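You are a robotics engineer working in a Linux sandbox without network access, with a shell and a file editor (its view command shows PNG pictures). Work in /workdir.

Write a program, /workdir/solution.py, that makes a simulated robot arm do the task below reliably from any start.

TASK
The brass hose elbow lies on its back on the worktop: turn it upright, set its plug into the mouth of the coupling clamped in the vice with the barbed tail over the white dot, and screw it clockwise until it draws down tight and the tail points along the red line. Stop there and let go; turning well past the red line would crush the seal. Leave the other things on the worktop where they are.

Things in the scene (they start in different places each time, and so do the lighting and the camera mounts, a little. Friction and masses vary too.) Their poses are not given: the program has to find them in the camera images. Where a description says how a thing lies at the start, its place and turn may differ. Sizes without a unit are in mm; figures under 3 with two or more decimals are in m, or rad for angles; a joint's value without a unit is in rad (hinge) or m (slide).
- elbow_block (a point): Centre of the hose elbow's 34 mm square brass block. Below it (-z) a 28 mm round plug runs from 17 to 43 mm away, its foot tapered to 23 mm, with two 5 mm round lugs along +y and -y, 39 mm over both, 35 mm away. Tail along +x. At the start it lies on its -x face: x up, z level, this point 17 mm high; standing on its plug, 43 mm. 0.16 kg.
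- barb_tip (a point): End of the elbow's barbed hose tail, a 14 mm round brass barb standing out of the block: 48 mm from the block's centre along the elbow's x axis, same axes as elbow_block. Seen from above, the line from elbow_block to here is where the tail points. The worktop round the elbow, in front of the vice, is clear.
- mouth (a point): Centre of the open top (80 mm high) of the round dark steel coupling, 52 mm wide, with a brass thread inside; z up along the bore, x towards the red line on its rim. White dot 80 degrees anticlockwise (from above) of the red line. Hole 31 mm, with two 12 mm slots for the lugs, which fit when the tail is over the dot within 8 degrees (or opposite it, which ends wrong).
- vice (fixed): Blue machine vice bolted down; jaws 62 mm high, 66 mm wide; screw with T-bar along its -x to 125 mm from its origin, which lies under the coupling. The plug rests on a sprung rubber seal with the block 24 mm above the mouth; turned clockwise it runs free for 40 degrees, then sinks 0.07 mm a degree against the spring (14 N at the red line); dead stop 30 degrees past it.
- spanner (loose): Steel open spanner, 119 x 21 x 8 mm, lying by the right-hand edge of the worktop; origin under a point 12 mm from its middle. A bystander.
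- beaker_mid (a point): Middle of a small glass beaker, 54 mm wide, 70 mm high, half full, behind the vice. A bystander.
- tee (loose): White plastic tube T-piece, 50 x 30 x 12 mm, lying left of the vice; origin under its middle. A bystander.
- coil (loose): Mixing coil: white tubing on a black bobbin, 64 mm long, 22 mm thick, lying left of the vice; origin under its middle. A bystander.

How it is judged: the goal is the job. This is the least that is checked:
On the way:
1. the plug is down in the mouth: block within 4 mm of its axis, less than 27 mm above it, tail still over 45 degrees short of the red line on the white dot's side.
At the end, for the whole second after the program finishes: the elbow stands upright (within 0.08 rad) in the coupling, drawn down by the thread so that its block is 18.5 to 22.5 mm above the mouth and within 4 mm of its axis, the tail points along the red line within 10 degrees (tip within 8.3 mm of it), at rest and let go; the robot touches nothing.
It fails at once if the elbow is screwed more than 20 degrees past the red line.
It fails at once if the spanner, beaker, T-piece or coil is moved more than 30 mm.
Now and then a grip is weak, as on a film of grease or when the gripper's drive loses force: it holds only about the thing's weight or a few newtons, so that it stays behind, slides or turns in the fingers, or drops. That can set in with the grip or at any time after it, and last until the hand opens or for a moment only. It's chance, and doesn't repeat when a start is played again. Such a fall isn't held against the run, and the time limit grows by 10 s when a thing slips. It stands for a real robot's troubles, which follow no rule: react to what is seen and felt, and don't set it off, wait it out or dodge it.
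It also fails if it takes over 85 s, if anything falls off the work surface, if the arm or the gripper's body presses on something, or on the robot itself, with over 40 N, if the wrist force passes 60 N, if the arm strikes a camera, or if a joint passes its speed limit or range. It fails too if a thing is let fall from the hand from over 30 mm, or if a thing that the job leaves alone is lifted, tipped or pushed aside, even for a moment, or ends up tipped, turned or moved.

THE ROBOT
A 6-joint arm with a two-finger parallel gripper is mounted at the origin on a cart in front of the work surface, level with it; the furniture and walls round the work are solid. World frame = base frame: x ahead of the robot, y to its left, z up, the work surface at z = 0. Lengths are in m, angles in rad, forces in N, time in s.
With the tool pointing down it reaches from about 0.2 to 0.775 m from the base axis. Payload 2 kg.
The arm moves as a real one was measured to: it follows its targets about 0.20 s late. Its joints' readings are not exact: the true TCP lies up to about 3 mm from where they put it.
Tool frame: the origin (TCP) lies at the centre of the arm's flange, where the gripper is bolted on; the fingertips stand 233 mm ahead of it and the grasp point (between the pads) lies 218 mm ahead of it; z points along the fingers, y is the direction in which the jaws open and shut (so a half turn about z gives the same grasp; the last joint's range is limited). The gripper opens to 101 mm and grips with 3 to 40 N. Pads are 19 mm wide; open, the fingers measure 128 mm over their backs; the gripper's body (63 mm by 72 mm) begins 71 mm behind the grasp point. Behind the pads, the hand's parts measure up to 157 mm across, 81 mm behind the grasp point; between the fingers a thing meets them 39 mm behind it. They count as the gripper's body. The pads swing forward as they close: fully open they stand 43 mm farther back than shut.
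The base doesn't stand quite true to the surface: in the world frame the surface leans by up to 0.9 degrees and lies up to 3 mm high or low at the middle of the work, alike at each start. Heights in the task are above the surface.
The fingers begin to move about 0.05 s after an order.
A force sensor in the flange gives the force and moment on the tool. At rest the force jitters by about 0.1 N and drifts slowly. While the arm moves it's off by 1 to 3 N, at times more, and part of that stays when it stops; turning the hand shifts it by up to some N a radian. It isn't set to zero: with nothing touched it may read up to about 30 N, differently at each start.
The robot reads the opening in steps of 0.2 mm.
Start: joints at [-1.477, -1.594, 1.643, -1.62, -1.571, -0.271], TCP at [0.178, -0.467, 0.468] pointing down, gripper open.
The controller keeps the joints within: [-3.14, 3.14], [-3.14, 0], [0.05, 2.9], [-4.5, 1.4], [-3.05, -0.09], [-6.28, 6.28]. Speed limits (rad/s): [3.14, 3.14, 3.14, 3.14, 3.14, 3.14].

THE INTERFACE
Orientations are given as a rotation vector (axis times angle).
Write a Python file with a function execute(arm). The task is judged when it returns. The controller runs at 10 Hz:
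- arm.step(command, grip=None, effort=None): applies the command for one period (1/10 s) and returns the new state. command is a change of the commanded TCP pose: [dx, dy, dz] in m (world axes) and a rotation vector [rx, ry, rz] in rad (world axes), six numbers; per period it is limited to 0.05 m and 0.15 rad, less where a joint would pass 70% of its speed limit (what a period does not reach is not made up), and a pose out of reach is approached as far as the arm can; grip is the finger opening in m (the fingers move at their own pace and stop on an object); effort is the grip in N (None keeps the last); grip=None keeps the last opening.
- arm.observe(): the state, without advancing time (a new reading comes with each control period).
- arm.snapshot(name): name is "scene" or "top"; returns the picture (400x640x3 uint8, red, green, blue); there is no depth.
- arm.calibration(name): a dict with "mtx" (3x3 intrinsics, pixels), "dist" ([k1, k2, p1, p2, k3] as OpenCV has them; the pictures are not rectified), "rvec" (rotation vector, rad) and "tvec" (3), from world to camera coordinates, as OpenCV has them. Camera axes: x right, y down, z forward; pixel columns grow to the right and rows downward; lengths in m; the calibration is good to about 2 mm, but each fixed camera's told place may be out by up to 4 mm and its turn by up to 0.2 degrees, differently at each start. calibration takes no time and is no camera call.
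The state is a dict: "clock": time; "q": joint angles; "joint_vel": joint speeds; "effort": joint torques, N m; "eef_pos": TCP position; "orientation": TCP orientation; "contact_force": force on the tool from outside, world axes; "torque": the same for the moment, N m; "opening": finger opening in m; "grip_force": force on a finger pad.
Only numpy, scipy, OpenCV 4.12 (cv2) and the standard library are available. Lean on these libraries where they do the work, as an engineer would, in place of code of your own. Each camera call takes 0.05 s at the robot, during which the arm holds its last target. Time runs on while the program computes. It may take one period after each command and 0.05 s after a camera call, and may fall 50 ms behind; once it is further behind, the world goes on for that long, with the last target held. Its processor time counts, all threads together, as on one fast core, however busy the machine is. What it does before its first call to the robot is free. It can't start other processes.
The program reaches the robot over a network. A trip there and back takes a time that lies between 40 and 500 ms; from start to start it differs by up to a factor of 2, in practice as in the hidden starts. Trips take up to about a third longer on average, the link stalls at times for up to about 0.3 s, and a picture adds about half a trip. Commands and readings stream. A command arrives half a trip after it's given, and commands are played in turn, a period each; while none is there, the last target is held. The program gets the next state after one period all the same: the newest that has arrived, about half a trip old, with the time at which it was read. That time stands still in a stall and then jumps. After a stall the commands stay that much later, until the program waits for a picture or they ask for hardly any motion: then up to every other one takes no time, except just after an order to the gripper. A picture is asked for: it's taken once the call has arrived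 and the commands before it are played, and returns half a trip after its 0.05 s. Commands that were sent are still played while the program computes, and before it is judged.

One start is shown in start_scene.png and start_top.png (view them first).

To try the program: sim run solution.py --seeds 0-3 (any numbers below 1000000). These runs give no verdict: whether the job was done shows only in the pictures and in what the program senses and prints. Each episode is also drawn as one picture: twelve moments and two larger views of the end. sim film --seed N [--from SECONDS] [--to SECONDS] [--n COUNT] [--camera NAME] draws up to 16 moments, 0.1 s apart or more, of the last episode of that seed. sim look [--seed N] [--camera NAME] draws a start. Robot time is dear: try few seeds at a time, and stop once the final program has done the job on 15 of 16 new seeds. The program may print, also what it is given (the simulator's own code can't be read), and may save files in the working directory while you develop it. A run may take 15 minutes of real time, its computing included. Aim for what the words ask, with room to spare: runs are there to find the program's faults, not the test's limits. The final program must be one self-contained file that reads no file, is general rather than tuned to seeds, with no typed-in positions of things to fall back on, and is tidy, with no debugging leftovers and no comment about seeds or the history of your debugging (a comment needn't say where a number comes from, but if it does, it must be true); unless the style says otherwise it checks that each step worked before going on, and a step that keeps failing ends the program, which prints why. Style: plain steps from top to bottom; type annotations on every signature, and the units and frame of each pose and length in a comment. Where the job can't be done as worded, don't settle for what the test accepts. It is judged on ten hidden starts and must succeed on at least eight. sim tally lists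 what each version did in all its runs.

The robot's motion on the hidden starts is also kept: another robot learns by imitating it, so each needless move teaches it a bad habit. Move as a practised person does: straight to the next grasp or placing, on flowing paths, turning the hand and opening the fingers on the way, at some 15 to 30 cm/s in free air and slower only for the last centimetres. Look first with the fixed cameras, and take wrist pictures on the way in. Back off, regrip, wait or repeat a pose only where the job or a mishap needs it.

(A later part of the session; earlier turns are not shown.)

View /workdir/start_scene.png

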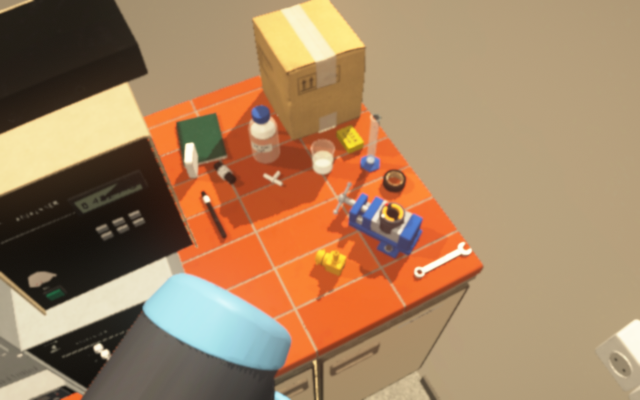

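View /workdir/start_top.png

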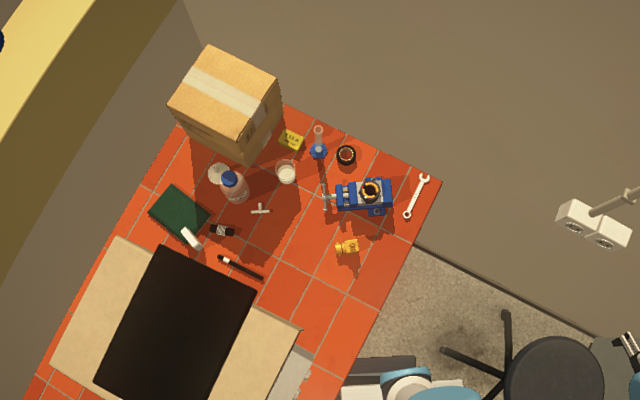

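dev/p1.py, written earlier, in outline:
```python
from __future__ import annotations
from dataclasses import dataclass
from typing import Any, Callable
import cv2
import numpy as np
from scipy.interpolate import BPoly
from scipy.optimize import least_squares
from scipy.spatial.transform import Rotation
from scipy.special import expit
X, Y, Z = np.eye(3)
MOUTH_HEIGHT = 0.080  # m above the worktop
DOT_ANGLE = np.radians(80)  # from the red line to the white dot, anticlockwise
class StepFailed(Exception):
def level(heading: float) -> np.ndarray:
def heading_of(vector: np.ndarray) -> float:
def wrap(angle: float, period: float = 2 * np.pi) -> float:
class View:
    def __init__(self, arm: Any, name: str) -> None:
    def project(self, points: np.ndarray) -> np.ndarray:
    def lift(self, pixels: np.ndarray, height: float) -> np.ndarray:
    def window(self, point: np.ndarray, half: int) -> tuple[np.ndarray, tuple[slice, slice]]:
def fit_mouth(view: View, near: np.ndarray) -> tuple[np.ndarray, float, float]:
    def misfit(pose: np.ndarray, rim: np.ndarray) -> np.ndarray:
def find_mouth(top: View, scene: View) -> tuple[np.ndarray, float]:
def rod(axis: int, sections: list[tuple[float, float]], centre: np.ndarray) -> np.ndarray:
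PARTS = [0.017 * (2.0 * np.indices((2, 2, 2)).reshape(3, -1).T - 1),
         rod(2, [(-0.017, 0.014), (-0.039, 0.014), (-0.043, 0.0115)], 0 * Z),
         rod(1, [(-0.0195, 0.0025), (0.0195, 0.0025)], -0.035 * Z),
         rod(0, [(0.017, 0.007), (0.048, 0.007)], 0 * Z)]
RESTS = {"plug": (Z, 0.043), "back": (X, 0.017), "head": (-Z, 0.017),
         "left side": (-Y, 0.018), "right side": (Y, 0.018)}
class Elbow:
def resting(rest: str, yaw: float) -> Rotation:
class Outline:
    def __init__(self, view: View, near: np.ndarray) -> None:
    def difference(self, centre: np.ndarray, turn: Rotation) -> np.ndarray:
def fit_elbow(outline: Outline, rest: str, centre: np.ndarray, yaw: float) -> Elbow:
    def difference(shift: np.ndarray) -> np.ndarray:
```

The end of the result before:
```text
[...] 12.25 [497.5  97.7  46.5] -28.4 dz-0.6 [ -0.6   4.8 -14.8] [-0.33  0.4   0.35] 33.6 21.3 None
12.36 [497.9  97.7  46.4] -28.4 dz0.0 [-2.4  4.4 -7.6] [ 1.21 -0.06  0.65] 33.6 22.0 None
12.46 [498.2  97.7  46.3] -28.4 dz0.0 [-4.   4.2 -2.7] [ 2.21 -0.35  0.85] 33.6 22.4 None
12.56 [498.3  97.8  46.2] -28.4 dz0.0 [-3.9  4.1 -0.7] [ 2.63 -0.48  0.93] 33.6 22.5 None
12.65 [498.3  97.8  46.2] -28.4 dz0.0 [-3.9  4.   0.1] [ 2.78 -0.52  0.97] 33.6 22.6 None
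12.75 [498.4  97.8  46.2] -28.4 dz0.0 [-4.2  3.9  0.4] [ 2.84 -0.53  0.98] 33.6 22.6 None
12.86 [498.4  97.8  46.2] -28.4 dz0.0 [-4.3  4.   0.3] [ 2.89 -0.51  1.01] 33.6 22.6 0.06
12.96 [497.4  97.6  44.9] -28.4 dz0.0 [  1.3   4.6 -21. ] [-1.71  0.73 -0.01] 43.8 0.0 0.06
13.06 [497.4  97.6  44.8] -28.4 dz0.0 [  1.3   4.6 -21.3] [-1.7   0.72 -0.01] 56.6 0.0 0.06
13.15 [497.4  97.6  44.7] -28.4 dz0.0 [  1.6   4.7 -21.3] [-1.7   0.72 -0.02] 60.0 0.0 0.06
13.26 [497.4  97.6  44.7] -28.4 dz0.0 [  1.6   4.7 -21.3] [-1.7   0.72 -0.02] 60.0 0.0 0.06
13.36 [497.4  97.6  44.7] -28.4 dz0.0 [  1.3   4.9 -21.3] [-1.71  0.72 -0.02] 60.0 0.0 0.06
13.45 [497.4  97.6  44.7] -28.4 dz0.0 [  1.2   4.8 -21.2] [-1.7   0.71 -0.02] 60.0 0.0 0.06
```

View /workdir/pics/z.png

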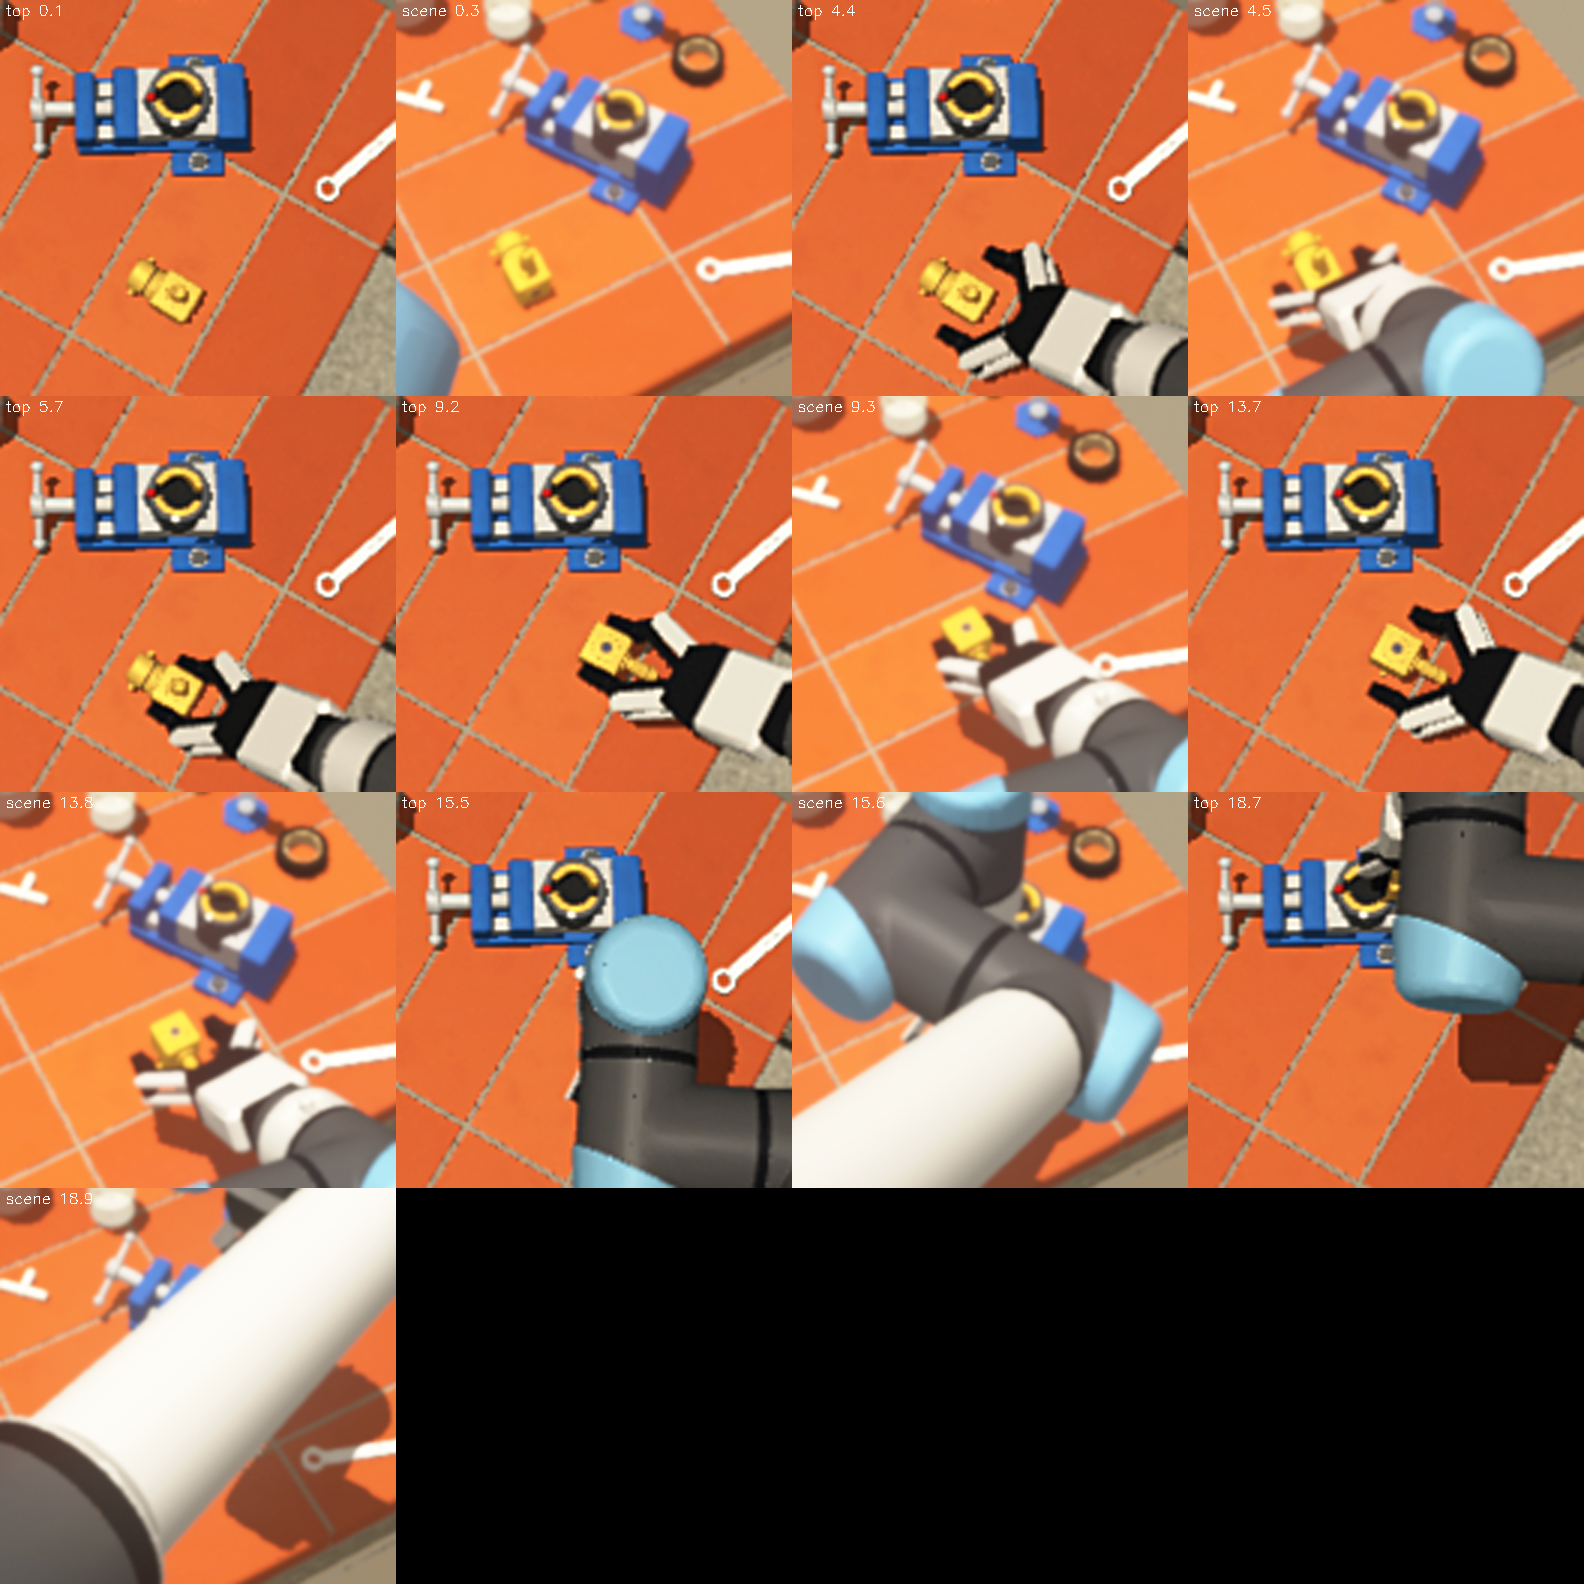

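```bash
cd /workdir/dev; cat > f1.py <<'E'
import pickle,sys
from p1 import *
log,pics=pickle.load(open('r_0.pkl','rb'))
t=[]
def swing(o): return .055*(.998-np.sqrt(1-(.058+o/.11)**2))
for n,im,c,s in pics:
    if n!='top' or not 1<s['clock']<14: continue
    r=Rotation.from_rotvec(s['orientation']);o=s['opening']
    P=lambda p:cv2.projectPoints(s['eef_pos']+r.apply(p),c['rvec'],c['tvec'],c['mtx'],c['dist'])[0].reshape(-1,2)
    u,v=P(np.array([[0,0,.2]]))[0].astype(int);x=cv2.resize(im[v-26:v+26,u-26:u+26],None,fx=15,fy=15,interpolation=0)
    for sg in(1,-1):
        pts=np.array([[a,sg*(o/2+b),.233-swing(o)-d] for a in(-.0095,.0095) for b in(0,.008) for d in(0,.03)])
        cv2.polylines(x,[cv2.convexHull(((P(pts)-[u-26,v-26]+.5)*15).astype('i4'))],True,(0,255,0))
    t.append(x)
cv2.imwrite('../pics/z.png',np.vstack([np.hstack(t[:2]),np.hstack(t[2:])])[...,::-1])
E
python3 f1.py
```

View /workdir/pics/z.png

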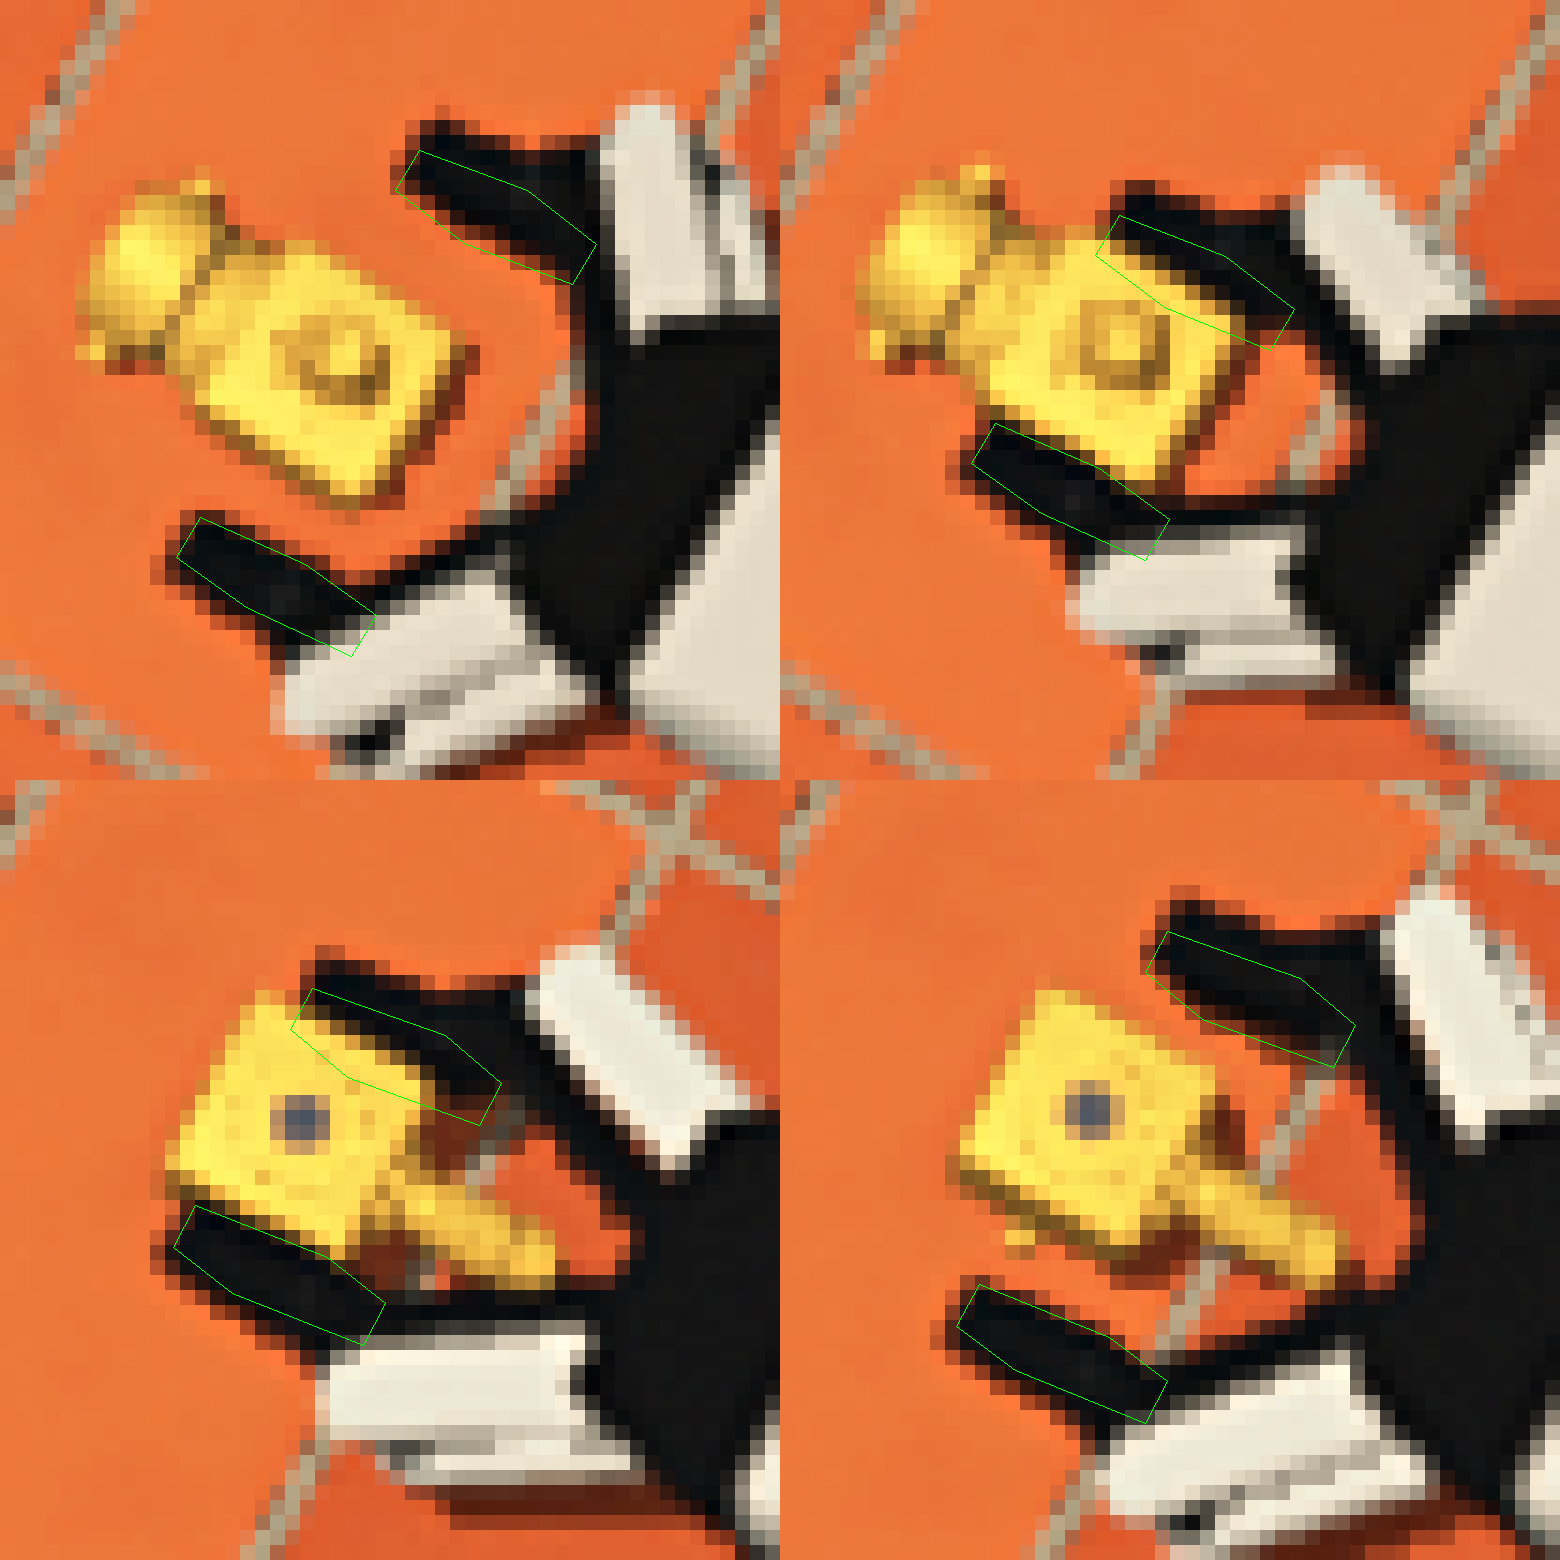

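```bash
cd /workdir; cat > solution.py <<'E'
"""Stand the hose elbow on its plug, set it into the coupling and screw it to the red line.

There is no room to swing a slanted hand round the vice, so the job takes two grasps: a slanted
one that stands the elbow up on the worktop, and one from above that sets it in and screws it.

Lengths are in m, angles in rad and forces in N, all in the world frame, unless a comment says
otherwise. A heading is an angle about world z, anticlockwise from x.
Elbow frame: origin in the block's centre, x along the tail, -z along the plug.
"""
from __future__ import annotations

from dataclasses import dataclass
from typing import Any

import cv2
import numpy as np
from scipy.interpolate import BPoly
from scipy.optimize import least_squares
from scipy.spatial.transform import Rotation
from scipy.special import expit

X, Y, Z = np.eye(3)

# The coupling.
MOUTH_HEIGHT = 0.080  # m above the worktop
SEATED_HEIGHT = MOUTH_HEIGHT + 0.024  # of the block above the worktop, plug on the seal, m
DOT_ANGLE = np.radians(80)  # from the red line to the white dot, anticlockwise
THREAD_ANGLE = np.radians(40)  # the thread draws the plug down over this last part of the turn
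THREAD_LEAD = 0.00007 / np.radians(1)  # m per rad

# The hand.
PERIOD = 0.1  # s
REACH = 0.214  # from the flange to the pads' middle when they hold the block, along tool z, m
EFFORT = 20.0  # N
FREE_SIDE = np.radians(-108)  # heading towards which the hand has room to lean
FREE_SPREAD = np.radians(40)  # to either side of it
PICK_TILT = np.radians(40)  # from upright, before the elbow is given a quarter turn
SET_TILT = np.pi / 2 - PICK_TILT  # and after
MAX_MISHAPS = 4


class StepFailed(Exception):
    """A step of the job did not work; the text says why."""


def level(heading: float) -> np.ndarray:
    """Level unit vector (world) with this heading."""
    return np.array([np.cos(heading), np.sin(heading), 0.0])


def heading_of(vector: np.ndarray) -> float:
    """Heading of a world vector."""
    return float(np.arctan2(vector[1], vector[0]))


def wrap(angle: float, period: float = 2 * np.pi) -> float:
    """The equivalent angle nearest to zero."""
    return (angle + period / 2) % period - period / 2


def apart(first: np.ndarray, second: np.ndarray) -> float:
    """Level distance (m) between two world points (m)."""
    return float(np.linalg.norm(first[:2] - second[:2]))


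# ---------------------------------------------------------------- the elbow

def rod(axis: int, sections: list[tuple[float, float]]) -> np.ndarray:
    """Outline points (m) of a round part from its (place along the axis, radius) sections."""
    turns = np.linspace(0, 2 * np.pi, 12, endpoint=False)
    rings = [np.c_[np.full(12, along), radius * np.cos(turns), radius * np.sin(turns)]
             for along, radius in sections]
    return np.roll(np.vstack(rings), axis, axis=1)


CUBE = np.indices((2, 2, 2)).reshape(3, -1).T - 0.5  # corners of a unit cube

# Convex parts (elbow frame, m): block, plug, lugs, tail.
PARTS = [0.034 * CUBE,
         rod(2, [(-0.017, 0.014), (-0.039, 0.014), (-0.043, 0.0115)]),
         rod(1, [(-0.0195, 0.0025), (0.0195, 0.0025)]) - 0.035 * Z,
         rod(0, [(0.017, 0.007), (0.048, 0.007)])]


@dataclass(frozen=True)
class Rest:
    """A way the elbow can rest and how to grasp it there (elbow frame, m)."""
    up: np.ndarray  # the axis that points up
    height: float  # of the block's centre above its support
    next_rest: str  # where a quarter turn about the jaws' axis should bring it
    across: np.ndarray  # level axis at right angles to the jaws' axis: up after that turn
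    width: float  # between the jaws
    middle: np.ndarray  # midway between the jaws


RESTS = {"plug": Rest(Z, 0.043, "plug", X, 0.034, 0 * X),
         "back": Rest(X, 0.017, "plug", Z, 0.034, 0 * X),
         "head": Rest(-Z, 0.017, "back", X, 0.034, 0 * X),
         "left side": Rest(-Y, 0.018, "plug", Z, 0.065, 0.0155 * X),
         "right side": Rest(Y, 0.018, "plug", Z, 0.065, 0.0155 * X)}


@dataclass(frozen=True)
class Elbow:
    rest: str  # key of RESTS
    centre: np.ndarray  # of the block, world, m
    heading: float  # of its rest's `across` axis; standing on its plug, that is the tail

    def turn(self) -> Rotation:
        """Elbow frame to world."""
        rest, across = RESTS[self.rest], level(self.heading)
        return Rotation.from_matrix(np.c_[Z, across, np.cross(Z, across)]
                                    @ [rest.up, rest.across, np.cross(rest.up, rest.across)])

    def parts(self) -> list[np.ndarray]:
        """Outline points of its convex parts (world, m)."""
        turn = self.turn()
        return [self.centre + turn.apply(part) for part in PARTS]

    def middle(self) -> np.ndarray:
        """The point to grasp (world, m)."""
        return self.centre + self.turn().apply(RESTS[self.rest].middle)

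    def support(self) -> float:
        """Height (m) of its lowest point above the worktop."""
        return self.centre[2] - RESTS[self.rest].height


# ---------------------------------------------------------------- seeing

class View:
    """One picture with its camera's calibration."""

    def __init__(self, arm: Any, name: str, shift: np.ndarray) -> None:
        """shift: where the calibration puts things, less where they are (world, m)."""
        self.name = name
        self.rgb = arm.snapshot(name).astype(np.float32)
        self.cal = arm.calibration(name)
        self.shift = shift
        self.blur = {"top": 0.5, "scene": 0.9}[name]  # softness of an edge, pixels
        red, green, blue = (self.rgb + 1).transpose(2, 0, 1)
        self.yellow = (green - blue) / red  # high on brass
        self.warm = (red - blue) / red > 0.4  # brass or tile

    def project(self, points: np.ndarray) -> np.ndarray:
        """Pixels (n, 2) of world points (m)."""
        cal = self.cal
        return cv2.projectPoints(points.reshape(-1, 3) + self.shift, cal["rvec"], cal["tvec"],
                                 cal["mtx"], cal["dist"])[0].reshape(-1, 2)

    def lift(self, pixels: np.ndarray, height: float) -> np.ndarray:
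        """World points (n, 3; m) that the pixels show, if they lie at this height (m)."""
        to_world = Rotation.from_rotvec(self.cal["rvec"]).inv()
        eye = -to_world.apply(self.cal["tvec"]) - self.shift
        flat = cv2.undistortPoints(np.asarray(pixels, float).reshape(-1, 1, 2),
                                   self.cal["mtx"], self.cal["dist"]).reshape(-1, 2)
        rays = to_world.apply(np.c_[flat, np.ones(len(flat))])
        return eye + rays * (height - eye[2]) / rays[:, 2:]

    def window(self, point: np.ndarray, size: int) -> tuple[np.ndarray, tuple[slice, slice]]:
        """Corner pixel and array slices of a square of the picture round a world point (m)."""
        corner = np.clip(self.project(point)[0].round().astype(int) - size // 2,
                         0, np.array(self.warm.shape[::-1]) - size)
        return corner, np.s_[corner[1]:corner[1] + size, corner[0]:corner[0] + size]

    def draw(self, parts: list[np.ndarray], corner: np.ndarray, size: int, zoom: int) -> np.ndarray:
        """Enlarged silhouette (0 or 1) of convex parts (world points, m) in a window."""
        image = np.zeros((zoom * size, zoom * size), np.float32)
        for part in parts:
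            pixels = zoom * (self.project(part) - corner + 0.5) - 0.5
            cv2.fillConvexPoly(image, cv2.convexHull((16 * pixels).astype(np.int32)), 1, shift=4)
        return image


def fit_mouth(view: View, near: np.ndarray) -> tuple[np.ndarray, float, float]:
    """Mouth centre (world, m), red line's heading, and share of the rim's pattern explained."""
    grid = np.mgrid[-15:16, -15:16].T.reshape(-1, 2)  # pixels
    radius = np.linalg.norm(view.lift(view.project(near) + grid, MOUTH_HEIGHT) - near, axis=1)
    ring = (np.abs(radius - 0.018) < 0.003).reshape(31, 31).astype(np.float32)
    corner, box = view.window(near, 81)
    brass = (view.rgb[box][..., :2].min(axis=2) - view.rgb[box][..., 2]).clip(0)
    best = cv2.minMaxLoc(cv2.matchTemplate(brass, ring, cv2.TM_CCOEFF_NORMED))[3]
    pixels = corner + best + 15 + grid
    points = 1000 * view.lift(pixels, MOUTH_HEIGHT)[:, :2]  # world, mm
    colours = view.rgb[pixels[:, 1], pixels[:, 0]]

    def misfit(pose: np.ndarray, rim: np.ndarray) -> np.ndarray:
        """Colours of the rim's pixels less its pattern at pose = (world x, y in mm, heading)."""
        spot = ((points[rim] - pose[:2]) @ [1, 1j]) * np.exp(-1j * pose[2])  # mouth frame, mm
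        from_dot = spot * np.exp(-1j * DOT_ANGLE)
        depth = [abs(spot) - 18,  # mm inside the steel rim, the slotted thread, the line, the dot
                 np.minimum(3.1 - abs(abs(spot) - 17.6), abs(from_dot.real) - 5.7),
                 3.0 - np.maximum(abs(spot.imag), abs(spot.real - 22.5)),
                 3.2 - abs(from_dot - 23.5)]
        areas = np.c_[np.ones(len(spot)), expit(np.array(depth).T / (1.3 * view.blur))]
        return (colours[rim] - areas @ np.linalg.lstsq(areas, colours[rim], rcond=None)[0]).ravel()

    centre = points[len(points) // 2]
    rim = np.linalg.norm(points - centre, axis=1) < 24.5
    starts = [np.r_[centre, turn] for turn in np.radians(np.arange(0, 360, 10))]
    first = min(starts, key=lambda pose: np.sum(misfit(pose, rim) ** 2))
    fits = [least_squares(misfit, first + [0, 0, half], args=(rim,)) for half in (0, np.pi)]
    pose = min(fits, key=lambda fit: fit.cost).x
    rim = np.linalg.norm(points - pose[:2], axis=1) < 24.5
    fit = least_squares(misfit, pose, args=(rim,))
    match = 1 - fit.fun.var() / colours[rim].var(axis=0).mean()
    return np.r_[fit.x[:2] / 1000, MOUTH_HEIGHT], fit.x[2], match


def find_mouth(top: View) -> tuple[np.ndarray, float]:
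    """Mouth centre (world, m) and the red line's heading, sought on the large blue things."""
    red, green, blue = top.rgb.transpose(2, 0, 1)
    paint = ((blue > 1.35 * red) & (blue > 1.15 * green) & (blue > 50)).astype(np.uint8)
    paint = cv2.morphologyEx(paint, cv2.MORPH_CLOSE, np.ones((9, 9)))
    _, _, stats, centres = cv2.connectedComponentsWithStats(paint)
    for blob in 1 + np.argsort(-stats[1:, cv2.CC_STAT_AREA])[:4]:
        mouth, line, match = fit_mouth(top, top.lift(centres[blob], MOUTH_HEIGHT)[0])
        if match > 0.8:
            return mouth, line
    raise StepFailed("the coupling's mouth is not to be seen")


class Outline:
    """The brass that a view shows round a point, to compare the elbow's silhouette with."""
    SIZE = 71  # pixels

    def __init__(self, view: View, near: np.ndarray, thread: np.ndarray) -> None:
        """near: world, m. thread: outline points (world, m) of the coupling's own brass."""
        self.view = view
        self.corner, box = view.window(near, self.SIZE)
        yellow, warm, red = view.yellow[box], view.warm[box], view.rgb[box][..., 0]
        tile, brass = np.percentile(np.r_[yellow[warm], 0.0], [35, 98])
        self.brass = warm * np.clip(2 * (yellow - tile) / max(brass - tile, 0.2) - 0.4, 0, 1)
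        self.known = view.draw([thread], self.corner, self.SIZE, 1) == 0
        if view.name == "scene":  # here shaded brass looks like tile, and the hand may hide some
            self.known &= (self.brass > 0.5) | (red > 0.8 * np.median(red))
        self.area = max(self.brass[self.known].sum(), 50.0)  # pixels

    def difference(self, elbow: Elbow) -> np.ndarray:
        """Drawn less seen brass per pixel, scaled so that the squares sum to the misfit."""
        drawn = self.view.draw(elbow.parts(), self.corner, self.SIZE, 4)
        drawn = cv2.resize(drawn, self.brass.shape, interpolation=cv2.INTER_AREA)
        drawn = cv2.GaussianBlur(drawn, (0, 0), self.view.blur)
        return (drawn - self.brass)[self.known] / np.sqrt(self.area)

    def misfit(self, elbow: Elbow) -> float:
        """Mismatched area as a share of the brass seen."""
        return float(np.sum(self.difference(elbow) ** 2))

    def refine(self, guess: Elbow) -> Elbow:
        """The best fitting place and heading near a guess, at the same height."""
        def moved(by: np.ndarray) -> Elbow:  # by: world x, y in mm and a turn in 1/30 rad
            return Elbow(guess.rest, guess.centre + np.r_[by[:2], 0] / 1000,
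                         guess.heading + by[2] / 30)

        def difference(by: np.ndarray) -> np.ndarray:
            return self.difference(moved(by))

        def slopes(by: np.ndarray) -> np.ndarray:
            return np.array([difference(by + step) - difference(by - step)
                             for step in np.eye(3)]).T / 2

        return moved(least_squares(difference, np.zeros(3), slopes,
                                   x_scale=5.0, max_nfev=10, ftol=1e-3).x)

    def search(self, rest: str, pixel: np.ndarray) -> Elbow:
        """The best fit on the worktop for a way of resting, given the brass's middle pixel."""
        middle = self.view.lift(pixel, RESTS[rest].height)[0]
        guesses = []
        for heading in np.radians(np.arange(0, 360, 20)):
            bulk = Elbow(rest, middle, heading).turn().apply([0.004, 0.0, -0.010])
            guesses.append(Elbow(rest, middle - bulk * [1, 1, 0], heading))
        return min(map(self.refine, sorted(guesses, key=self.misfit)[:2]), key=self.misfit)


class Cameras:
    """What the fixed cameras tell of the coupling and the elbow."""

    def __init__(self, arm: Any) -> None:
        self.arm = arm
        self.shifts = {"top": np.zeros(3), "scene": np.zeros(3)}  # see View; world, m
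        self.aligned = False  # whether the shifts have been measured against the hand
        self.top, scene = self.view("top"), self.view("scene")
        self.mouth, self.line = find_mouth(self.top)  # world, m; the red line's heading
        mouth, line, _ = fit_mouth(scene, self.mouth)
        if apart(mouth, self.mouth) < 0.02 and abs(wrap(line - self.line)) < 0.1:
            self.shifts["scene"] += mouth - self.mouth
            self.line += wrap(line - self.line) / 3

    def view(self, name: str) -> View:
        return View(self.arm, name, self.shifts[name])

    def look(self) -> None:
        """Take a new picture from the top."""
        self.top = self.view("top")

    def align(self, state: dict[str, Any]) -> None:
        """Take the cameras' error out, using the black fingertips of the leaning, open hand."""
        size, zoom, margin = 72, 6, 36  # pixels; enlargement; search range in enlarged pixels
        tool = Rotation.from_rotvec(state["orientation"])
        tip = 0.233 - pad_swing(state["opening"])  # along tool z, m

        def fingers(length: float, grow: float) -> list[np.ndarray]:
            """Both fingers' last stretch (world, m) of this length, grown all round (m)."""
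            box = CUBE * (np.array([0.019, 0.0125, length]) + 2 * grow)
            aside = (state["opening"] + 0.0125) / 2
            return [state["eef_pos"] + tool.apply(box + [0, side * aside, tip - length / 2])
                    for side in (-1, 1)]

        tips = state["eef_pos"] + tool.apply(tip * Z)  # world, m
        corner, box = self.top.window(tips, size)
        red = cv2.resize(self.top.rgb[box][..., 0], None, fx=zoom, fy=zoom)
        black, tile = np.percentile(red, [2, 80])
        dark = np.clip(1.5 - 4 * (red - black) / (tile - black), 0, 1).astype(np.float32)
        inner = np.s_[margin:-margin, margin:-margin]
        pattern = self.top.draw(fingers(0.030, -0.0007), corner, size, zoom)[inner]
        mask = self.top.draw(fingers(0.004, 0.004), corner, size, zoom)[inner]
        worst = pattern[mask > 0].sum()
        misfit, _, best, _ = cv2.minMaxLoc(cv2.matchTemplate(dark, pattern, cv2.TM_SQDIFF, mask=mask))
        print("ALIGN", misfit / worst)
        if misfit > 0.35 * worst:
            raise StepFailed("the fingertips are not to be seen")
        seen = self.top.project(tips) + (np.array(best) - margin) / zoom
        error = self.top.lift(seen, tips[2])[0] - tips  # world, m
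        for shift in self.shifts.values():
            shift += error
        self.mouth = self.mouth - error
        self.aligned = True
        print("SHIFT", (1000 * self.shifts["top"]).round(1))

    def thread(self) -> np.ndarray:
        """Outline points (world, m) of the brass in the coupling's mouth, with a margin."""
        return self.mouth + rod(2, [(0.0, 0.024)])

    def brass_blobs(self) -> np.ndarray:
        """Middle pixels of the two largest brass-coloured patches near the vice."""
        top = self.top
        brass = ((top.yellow > 0.38) & (top.rgb[..., 1] > 0.72 * top.rgb[..., 0])).astype(np.uint8)
        cv2.fillConvexPoly(brass, cv2.convexHull(top.project(self.thread()).astype(np.int32)), 0)
        brass = cv2.morphologyEx(brass, cv2.MORPH_CLOSE, np.ones((3, 3)))
        _, _, stats, centres = cv2.connectedComponentsWithStats(brass)
        area = stats[:, cv2.CC_STAT_AREA]
        offsets = top.lift(centres, 0.02) - self.mouth
        near = ((np.linalg.norm(offsets, axis=1) < 0.35) & (area > 40) & (area < 600)
                & (offsets @ level(heading_of(self.mouth)) < 0.12))
        return centres[near][np.argsort(-area[near])[:2]]

    def find_resting(self, rest: str) -> Elbow:
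        """The elbow in the last picture, known to rest on the worktop in this way."""
        for pixel in self.brass_blobs():
            outline = Outline(self.top, self.top.lift(pixel, 0.02)[0], self.thread())
            elbow = outline.search(rest, pixel)
            print("FIT", rest, outline.misfit(elbow), elbow.centre.round(4), np.degrees(elbow.heading))
            if outline.misfit(elbow) < 0.22:
                return elbow
        raise StepFailed(f"the elbow is not seen resting on its {rest}")

    def find_anyhow(self) -> Elbow:
        """The elbow however it lies: the last top picture gives its shape, the scene its height."""
        scene, found = self.view("scene"), []
        for pixel in self.brass_blobs():
            near = self.top.lift(pixel, 0.05)[0]
            above, aslant = (Outline(view, near, self.thread()) for view in (self.top, scene))
            perches = np.arange(0.03, 0.09, 0.005) if apart(near, self.mouth) < 0.11 else []
            for rest in RESTS:
                flat = above.search(rest, pixel)
                sight = self.top.project(flat.centre)
                elbow = min((Elbow(rest, self.top.lift(sight, flat.centre[2] + support)[0],
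                                   flat.heading) for support in [0.0, *perches]), key=aslant.misfit)
                elbow = above.refine(elbow)
                found.append((above.misfit(elbow) + aslant.misfit(elbow) / 2, elbow))
                print("ANY", rest, above.misfit(elbow), aslant.misfit(elbow), elbow.centre.round(4), np.degrees(elbow.heading))
        misfit, elbow = min(found, key=lambda pair: pair[0], default=(np.inf, None))
        if misfit > 0.8:
            raise StepFailed("the elbow is not to be seen")
        return elbow

    def in_coupling(self, elbow: Elbow) -> bool:
        """Whether the elbow stands in the mouth, with its tail between the dot and the stop."""
        return (elbow.rest == "plug" and apart(elbow.centre, self.mouth) < 0.006
                and abs(elbow.centre[2] - SEATED_HEIGHT) < 0.011
                and -0.5 < wrap(elbow.heading - self.line) < DOT_ANGLE + 0.2)

    def tail_past_line(self) -> float:
        """Clockwise angle from the red line to the tail of the elbow in the coupling."""
        outline = Outline(self.top, self.mouth, self.thread())
        elbow = outline.refine(Elbow("plug", np.r_[self.mouth[:2], SEATED_HEIGHT - 0.003], self.line))
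        print("END", outline.misfit(elbow), (elbow.centre - self.mouth).round(4))
        if outline.misfit(elbow) > 0.4 or not self.in_coupling(elbow):
            raise StepFailed("the elbow is not seen in the coupling")
        return wrap(self.line - elbow.heading)


# ---------------------------------------------------------------- moving
# A hand pose is six numbers in the world frame: the point REACH ahead of the flange (x, y, z; m),
# the hand's lean from pointing straight down (x, y of a level rotation vector; rad), and its
# spin (heading of tool x before leaning; rad). The spin is not wrapped: the last joint stands at
# about minus the spin.

def pad_swing(opening: float) -> float:
    """How far (m) the pads stand back along tool z at an opening (m), compared with shut."""
    link, start = 0.055, 0.058  # length (m) of a finger's link, and sine of its angle when shut
    return link * (np.sqrt(1 - start ** 2) - np.sqrt(1 - (start + opening / 2 / link) ** 2))


def hand_pose(point: np.ndarray, spin: float, tilt: float = 0.0, towards: float = 0.0,
              back: float = 0.0) -> np.ndarray:
    """Pose leaning by tilt towards a heading, drawn back (m) along the hand from a world point."""
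    behind = np.sin(tilt) * level(towards) + np.cos(tilt) * Z
    return np.r_[point + back * behind, tilt * level(towards + np.pi / 2)[:2], spin]


def flange(poses: np.ndarray) -> tuple[np.ndarray, Rotation]:
    """TCP position (world, m) and orientation for a hand pose, or for several."""
    turn = (Rotation.from_rotvec(poses[..., 3:] * [1, 1, 0])
            * Rotation.from_rotvec(poses[..., 3:] * Z) * Rotation.from_rotvec(np.pi * X))
    return poses[..., :3] - REACH * turn.apply(Z), turn


def raised(pose: np.ndarray, by: float) -> np.ndarray:
    """The hand pose moved up (world z, m)."""
    return pose + np.r_[by * Z, 0, 0, 0]


def drawn_back(pose: np.ndarray, by: float) -> np.ndarray:
    """The hand pose moved back along the fingers (m)."""
    return pose - np.r_[by * flange(pose)[1].apply(Z), 0, 0, 0]


class Hand:
    """The arm and its gripper, commanded by hand poses."""

    def __init__(self, arm: Any) -> None:
        self.arm = arm
        self.state = arm.observe()
        spin = heading_of(Rotation.from_rotvec(self.state["orientation"]).apply(X))
        self.pose = hand_pose(self.point(), spin)  # as last commanded
        self.held: float | None = None  # opening (m) at which the elbow was gripped

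    def point(self) -> np.ndarray:
        """Measured place (world, m) of the point REACH ahead of the flange."""
        return self.state["eef_pos"] + Rotation.from_rotvec(self.state["orientation"]).apply(REACH * Z)

    def step(self, pose: np.ndarray, opening: float | None = None) -> None:
        """Command a hand pose for one period, and watch that the elbow stays in the fingers."""
        (old_place, old_turn), (place, turn) = flange(self.pose), flange(pose)
        self.state = self.arm.step(np.r_[place - old_place, (turn * old_turn.inv()).as_rotvec()],
                                   grip=opening, effort=EFFORT)
        self.pose = pose
        if self.held is not None and abs(self.state["opening"] - self.held) > 0.004:
            self.held = None
            raise StepFailed("the elbow slipped in the fingers")

    def glide(self, *poses: np.ndarray, speed: float = 0.3, opening: float | None = None) -> None:
        """Move to the last hand pose on a curve bent towards the others; speed in m/s."""
        curve = BPoly(np.array([self.pose, *poses])[:, None], [0, 1])
        knots = np.linspace(0, 1, 100)
        places, turns = flange(curve(knots))
        times = np.max([np.linalg.norm(np.diff(curve(knots)[:, :3], axis=0), axis=1) / speed,
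                        np.linalg.norm(np.diff(places, axis=0), axis=1) / 0.4,
                        (turns[1:] * turns[:-1].inv()).magnitude() / 1.35], axis=0)
        times = np.r_[0, np.cumsum(times + 1e-6)]  # s at full pace
        ramp = min(0.5, np.sqrt(0.5 * times[-1]))  # s
        ticks = (np.arange(np.ceil((times[-1] + ramp) / PERIOD)) + 0.5) * PERIOD
        pace = np.minimum(ramp, np.minimum(ticks, ticks[::-1]))
        trail = [(self.pose, self.state["contact_force"])] * 5
        for share in np.cumsum(pace) / pace.sum():
            self.step(curve(np.interp(share * times[-1], times, knots)), opening)
            trail.append((self.pose, self.state["contact_force"]))
            if np.linalg.norm(trail[-1][1] - trail[-4][1]) > 20:
                for pose, _ in trail[-2:-7:-1]:
                    self.step(pose)
                raise StepFailed("the hand ran into something")

    def arrive(self, within: float = 0.0015) -> None:
        """Hold the pose until the arm has caught up with it to within a distance (m)."""
        for _ in range(20):
            if np.linalg.norm(self.point() - self.pose[:3]) < within:
                return
            self.step(self.pose)
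        raise StepFailed("the arm does not reach its target")

    def open(self, opening: float) -> None:
        """Open the fingers to a width (m)."""
        self.held = None
        for _ in range(20):
            self.step(self.pose, opening)
            if self.state["opening"] > opening - 0.001:
                return
        raise StepFailed("the fingers do not open")

    def grip(self, width: float) -> None:
        """Close on the elbow, which is this wide (m); a grip that feels weak is taken again."""
        for _ in range(3):
            for _ in range(15):
                before = self.state
                self.step(self.pose, 0.0)
                if (self.state["clock"] > before["clock"] and self.state["grip_force"] > 0.2
                        and abs(self.state["opening"] - before["opening"]) < 0.0005):
                    break
            if self.state["opening"] < width - 0.004:
                break
            if self.state["opening"] < width + 0.002 and self.state["grip_force"] > EFFORT / 2:
                self.held = self.state["opening"]
                return
            self.open(width + 0.016)
        self.open(width + 0.028)
        raise StepFailed("the fingers get no firm grip on the elbow")

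    def lowered(self, by: float) -> np.ndarray:
        """The pose lowered (m), but never so far below the arm that meeting a thing would hurt."""
        return raised(self.pose, np.clip(self.point()[2] - 0.0028 - self.pose[2], -by, max(0.0, -by)))

    def touch_down(self, floor: float) -> None:
        """Lower the hand until the elbow meets its support, or down to a height (world z, m)."""
        zero = self.state["contact_force"]
        for _ in range(150):
            if self.state["contact_force"][2] - zero[2] > 4 or self.point()[2] < floor:
                print("TOUCH", self.point().round(4), self.state["clock"])
                self.pose = self.pose.copy()
                return
            self.step(self.lowered(0.001))
        raise StepFailed("the hand does not come down")

    def yielded(self, force: np.ndarray, press: float) -> np.ndarray:
        """Next hand pose, giving way to the force (world, N) sideways and pressing down (N)."""
        sideways = force[:2] * max(0.0, 1 - 2.0 / (np.linalg.norm(force[:2]) + 1e-6))
        down = np.clip(0.00004 * (press - force[2]), -0.0005, 0.0005)
        return self.lowered(down) + np.r_[np.clip(0.00006 * sideways, -0.0006, 0.0006), 0, 0, 0, 0]


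# ---------------------------------------------------------------- the steps of the job

def reach_for(hand: Hand, elbow: Elbow, grasp: np.ndarray) -> None:
    """Bring the open fingers round the elbow, to a hand pose, and grip it."""
    width = RESTS[elbow.rest].width
    distance = np.linalg.norm(grasp[:3] - hand.pose[:3])
    if distance < 0.025 and abs(grasp[5] - hand.pose[5]) < 0.2:  # they are round it already
        hand.glide(raised((hand.pose + grasp) / 2, 0.006), grasp, opening=width + 0.028)
    else:
        clear = [raised(hand.pose, 0.12)] if hand.pose[2] < 0.08 else []
        hand.glide(*clear, drawn_back(grasp, 0.16), drawn_back(grasp, 0.10), grasp,
                   opening=width + 0.028)
    hand.arrive(0.004)
    hand.grip(width)


def grasp_from_above(hand: Hand, elbow: Elbow) -> None:
    """Grip the elbow with the hand upright, at a spin that leaves the last joint room to turn."""
    point = elbow.middle()  # world, m
    top = max(part[:, 2].max() for part in elbow.parts())
    point[2] = max(point[2] + 0.005, top - 0.030)
    back = pad_swing(0.034) - pad_swing(RESTS[elbow.rest].width)
    reach_for(hand, elbow, hand_pose(point, 0.8 + wrap(elbow.heading - 0.8, np.pi), back=back))


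def stand_back(hand: Hand, spot: np.ndarray, distance: float) -> None:
    """Lean the hand out of the cameras' way, a distance (m) to the free side of a world point."""
    spin = hand.pose[5] + wrap(FREE_SIDE - hand.pose[5], np.pi)
    away = hand_pose(spot + distance * level(FREE_SIDE) + 0.11 * Z, spin, SET_TILT, FREE_SIDE)
    hand.glide(raised(hand.pose, 0.06), raised(hand.pose, 0.08), raised(away, 0.04), away,
               opening=max(0.062, hand.state["opening"]))
    hand.arrive()


def move_to_spot(hand: Hand, elbow: Elbow, spot: np.ndarray) -> None:
    """Carry the elbow as it lies to the spot (world, m), turned so that it can be stood up."""
    grasp_from_above(hand, elbow)
    start = hand.pose
    point = spot + (start[2] - elbow.support()) * Z
    end = hand_pose(point, start[5] + wrap(FREE_SIDE - elbow.heading))
    lift = 0.13 if apart(start, spot) > 0.06 else 0.04  # m
    hand.glide(raised(start, lift), raised(end, lift + elbow.support()), raised(end, 0.010))
    hand.arrive()
    hand.touch_down(end[2] - 0.012)
    hand.open(RESTS[elbow.rest].width + 0.028)


def turn_over(hand: Hand, cameras: Cameras, elbow: Elbow, spot: np.ndarray) -> Elbow:
    """Give the elbow a quarter turn, set it on the spot (world, m) and see how it stands."""
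    rest = RESTS[elbow.rest]
    back = 0.009 + pad_swing(0.034) - pad_swing(rest.width)  # keeps the fingertips off the worktop
    near = np.clip(hand.pose[5], -3.0, 3.0)
    spin = near + wrap(elbow.heading - near, np.pi)
    pick = hand_pose(elbow.middle(), spin, PICK_TILT, elbow.heading, back)
    reach_for(hand, elbow, pick)

    # Half a turn about the slanted hand's own axis swaps the elbow's level and upright axes.
    spin = 1.5 + wrap(spin + FREE_SIDE - elbow.heading + np.pi - 1.5)
    place = hand_pose(spot + RESTS[rest.next_rest].height * Z, spin, SET_TILT, FREE_SIDE, back)
    hand.glide(raised(pick, 0.06), raised(place, 0.035), raised(place, 0.009))
    hand.arrive()
    hand.touch_down(place[2] - 0.012)
    hand.open(rest.width + 0.028)
    hand.arrive(0.0005)

    cameras.look()
    cameras.align(hand.arm.observe())
    return cameras.find_resting(rest.next_rest)


def has_room(elbow: Elbow, mouth: np.ndarray, spot: np.ndarray) -> bool:
    """Whether a slanted hand can grasp the elbow where it lies (mouth, spot: world, m)."""
    before_vice = (mouth - elbow.centre) @ level(heading_of(mouth)) > 0.07
    return (elbow.support() < 0.01 and before_vice and apart(elbow.centre, spot) < 0.15
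            and abs(wrap(elbow.heading - FREE_SIDE)) < FREE_SPREAD)


def seat_plug(hand: Hand, seat: float) -> np.ndarray:
    """Lower the plug onto the seal, expected at a hand height (world z, m), letting the mouth
    centre it. Returns the force reading (world, N) with nothing touched."""
    zero = hand.state["contact_force"]
    firm = 0
    for _ in range(80):
        force = hand.state["contact_force"] - zero
        depth = seat - hand.point()[2]
        firm = firm + 1 if force[2] > 4 else 0
        if depth < -0.006 and firm > 15:
            break
        if (depth > -0.006 and firm > 1) or depth > 0.006:
            print("SEAT", depth, force.round(1), hand.state["clock"])
            return zero
        hand.step(hand.lowered(0.0012) if np.linalg.norm(force) < 3 else hand.yielded(force, 9.0))
    raise StepFailed("the plug does not go down into the mouth")


def set_into_mouth(hand: Hand, cameras: Cameras, elbow: Elbow) -> np.ndarray:
    """Carry the standing elbow into the mouth, tail over the dot. Returns as seat_plug does."""
    start = hand.pose
    spin = start[5] + wrap(cameras.line + DOT_ANGLE - elbow.heading)
    rim = hand_pose(cameras.mouth + start[2] * Z, spin)  # the plug's foot level with the mouth
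    hand.glide(raised(start, 0.135), raised(rim, 0.045), raised(rim, 0.005))
    hand.arrive()
    zero = seat_plug(hand, start[2] + SEATED_HEIGHT - elbow.centre[2])
    print("MOVED", (1000 * (hand.pose - rim)[:2]).round(1))
    return zero


def screw(hand: Hand, turn: float, zero: np.ndarray) -> None:
    """Turn clockwise by an angle to the red line, following the thread down.
    zero is the force reading (world, N) with nothing touched."""
    count = int(abs(turn) / 0.07) + 3
    left = turn * (1 + np.cos(np.linspace(0, np.pi, count + 1))) / 2  # still to turn
    for before, after in zip(left, left[1:]):
        force = hand.state["contact_force"] - zero
        if np.linalg.norm(force) > 40:
            raise StepFailed("the elbow jams in the thread")
        sink = THREAD_LEAD * (min(before, THREAD_ANGLE) - min(after, THREAD_ANGLE))
        hand.step(hand.yielded(force, 5.0) - [0, 0, sink, 0, 0, before - after])
    for _ in range(3):
        hand.step(hand.pose)


def withdraw(hand: Hand) -> None:
    """Let go, and move the hand up and out of the top camera's way."""
    hand.open(0.050)
    away = raised(hand.pose, 0.07) + np.r_[0.11 * level(FREE_SIDE), 0, 0, 0]
    hand.glide(raised(hand.pose, 0.05), raised(hand.pose, 0.07), away)
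    hand.arrive(0.01)


def execute(arm: Any) -> None:
    hand = Hand(arm)
    cameras = Cameras(arm)
    elbow = cameras.find_resting("back")
    towards = (elbow.centre - cameras.mouth) * [1, 1, 0]
    spot = cameras.mouth * [1, 1, 0] + towards * min(1.0, 0.13 / np.linalg.norm(towards))
    elbow = turn_over(hand, cameras, elbow, spot)
    grasp_from_above(hand, elbow)
    zero = set_into_mouth(hand, cameras, elbow)
    screw(hand, DOT_ANGLE, zero)
    withdraw(hand)
    cameras.look()
    print(np.degrees(cameras.tail_past_line()))
E
cat > dev/go.sh <<'E'
cd /workdir; cat solution.py $2 dev/harness.py > dev/run.py; sim run dev/run.py --seeds $1
E
sh dev/go.sh 0-2
```

```text
seed 0: ran (22.34 s, 0.13 s of it while the program computed)
  peaks (forces smoothed over 0.04 s; joint_speed as a share of its limit): {'wrist_N': 12.62, 'joint_speed': 0.45}
  printed:
    FIT back 0.03856997140154912 [0.4717 0.1298 0.017 ] 239.35278750501797
    TOUCH [0.5003 0.1233 0.0475] 8.7417
    ALIGN 0.062937096
    SHIFT [ 1.7 -0.4  0. ]
    FIT plug 0.10729973712457352 [0.504  0.1317 0.043 ] 251.51202761035736
    SEAT 0.001111808279067622 [-1.5 -1.8  7.4] 16.7417
    MOVED [ 0.2 -0.5]
    END 0.2736970179560862 [-0.0016 -0.0001  0.021 ]
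    1.1655186516558247
    log 2
seed 1: ran (22.22 s, 0.14 s of it while the program computed)
  peaks (forces smoothed over 0.04 s; joint_speed as a share of its limit): {'wrist_N': 23.0, 'joint_speed': 0.44}
  printed:
    FIT back 0.045910805801406634 [0.4881 0.068  0.017 ] 270.56344005200117
    TOUCH [0.4862 0.0614 0.0425] 9.05
    ALIGN 0.07891315
    SHIFT [-4.1  4.8  0. ]
    FIT plug 0.11714706812790228 [0.4908 0.0695 0.043 ] 251.5928715611985
    SEAT 0.001251023124788725 [-3.7 -1.4  8.5] 16.75
    MOVED [-0. -0.]
    END 0.2440986831647448 [-0.0028 -0.0006  0.021 ]
    1.7174320725312706
    log 1
seed 2: ran (23.9 s, 0.13 s of it while the program computed)
  peaks (forces smoothed over 0.04 s; joint_speed as a share of its limit): {'wrist_N': 9.28, 'joint_speed': 0.45}
  printed:
    FIT back 0.04793901919995902 [0.4779 0.1212 0.017 ] 246.4651449154401
    TOUCH [0.488  0.1126 0.046 ] 8.975
    ALIGN 0.08922856
    SHIFT [ 2.6  0.3 -0. ]
    FIT plug 0.12711873083471031 [0.4911 0.1214 0.043 ] 250.8224775861733
    SEAT 0.0007214474685596217 [-1.2 -2.5  7.3] 18.2917
    MOVED [ 0.2 -1.7]
    END 0.1584511555335145 [-0.001   0.0008  0.021 ]
    -1.7332842217845585
    log 3
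seed 0 drawn, picture: /workdir/pics/film_20_0.png
seed 1 drawn, picture: /workdir/pics/film_20_1.png
seed 2 drawn, picture: /workdir/pics/film_20_2.png
3 run
```

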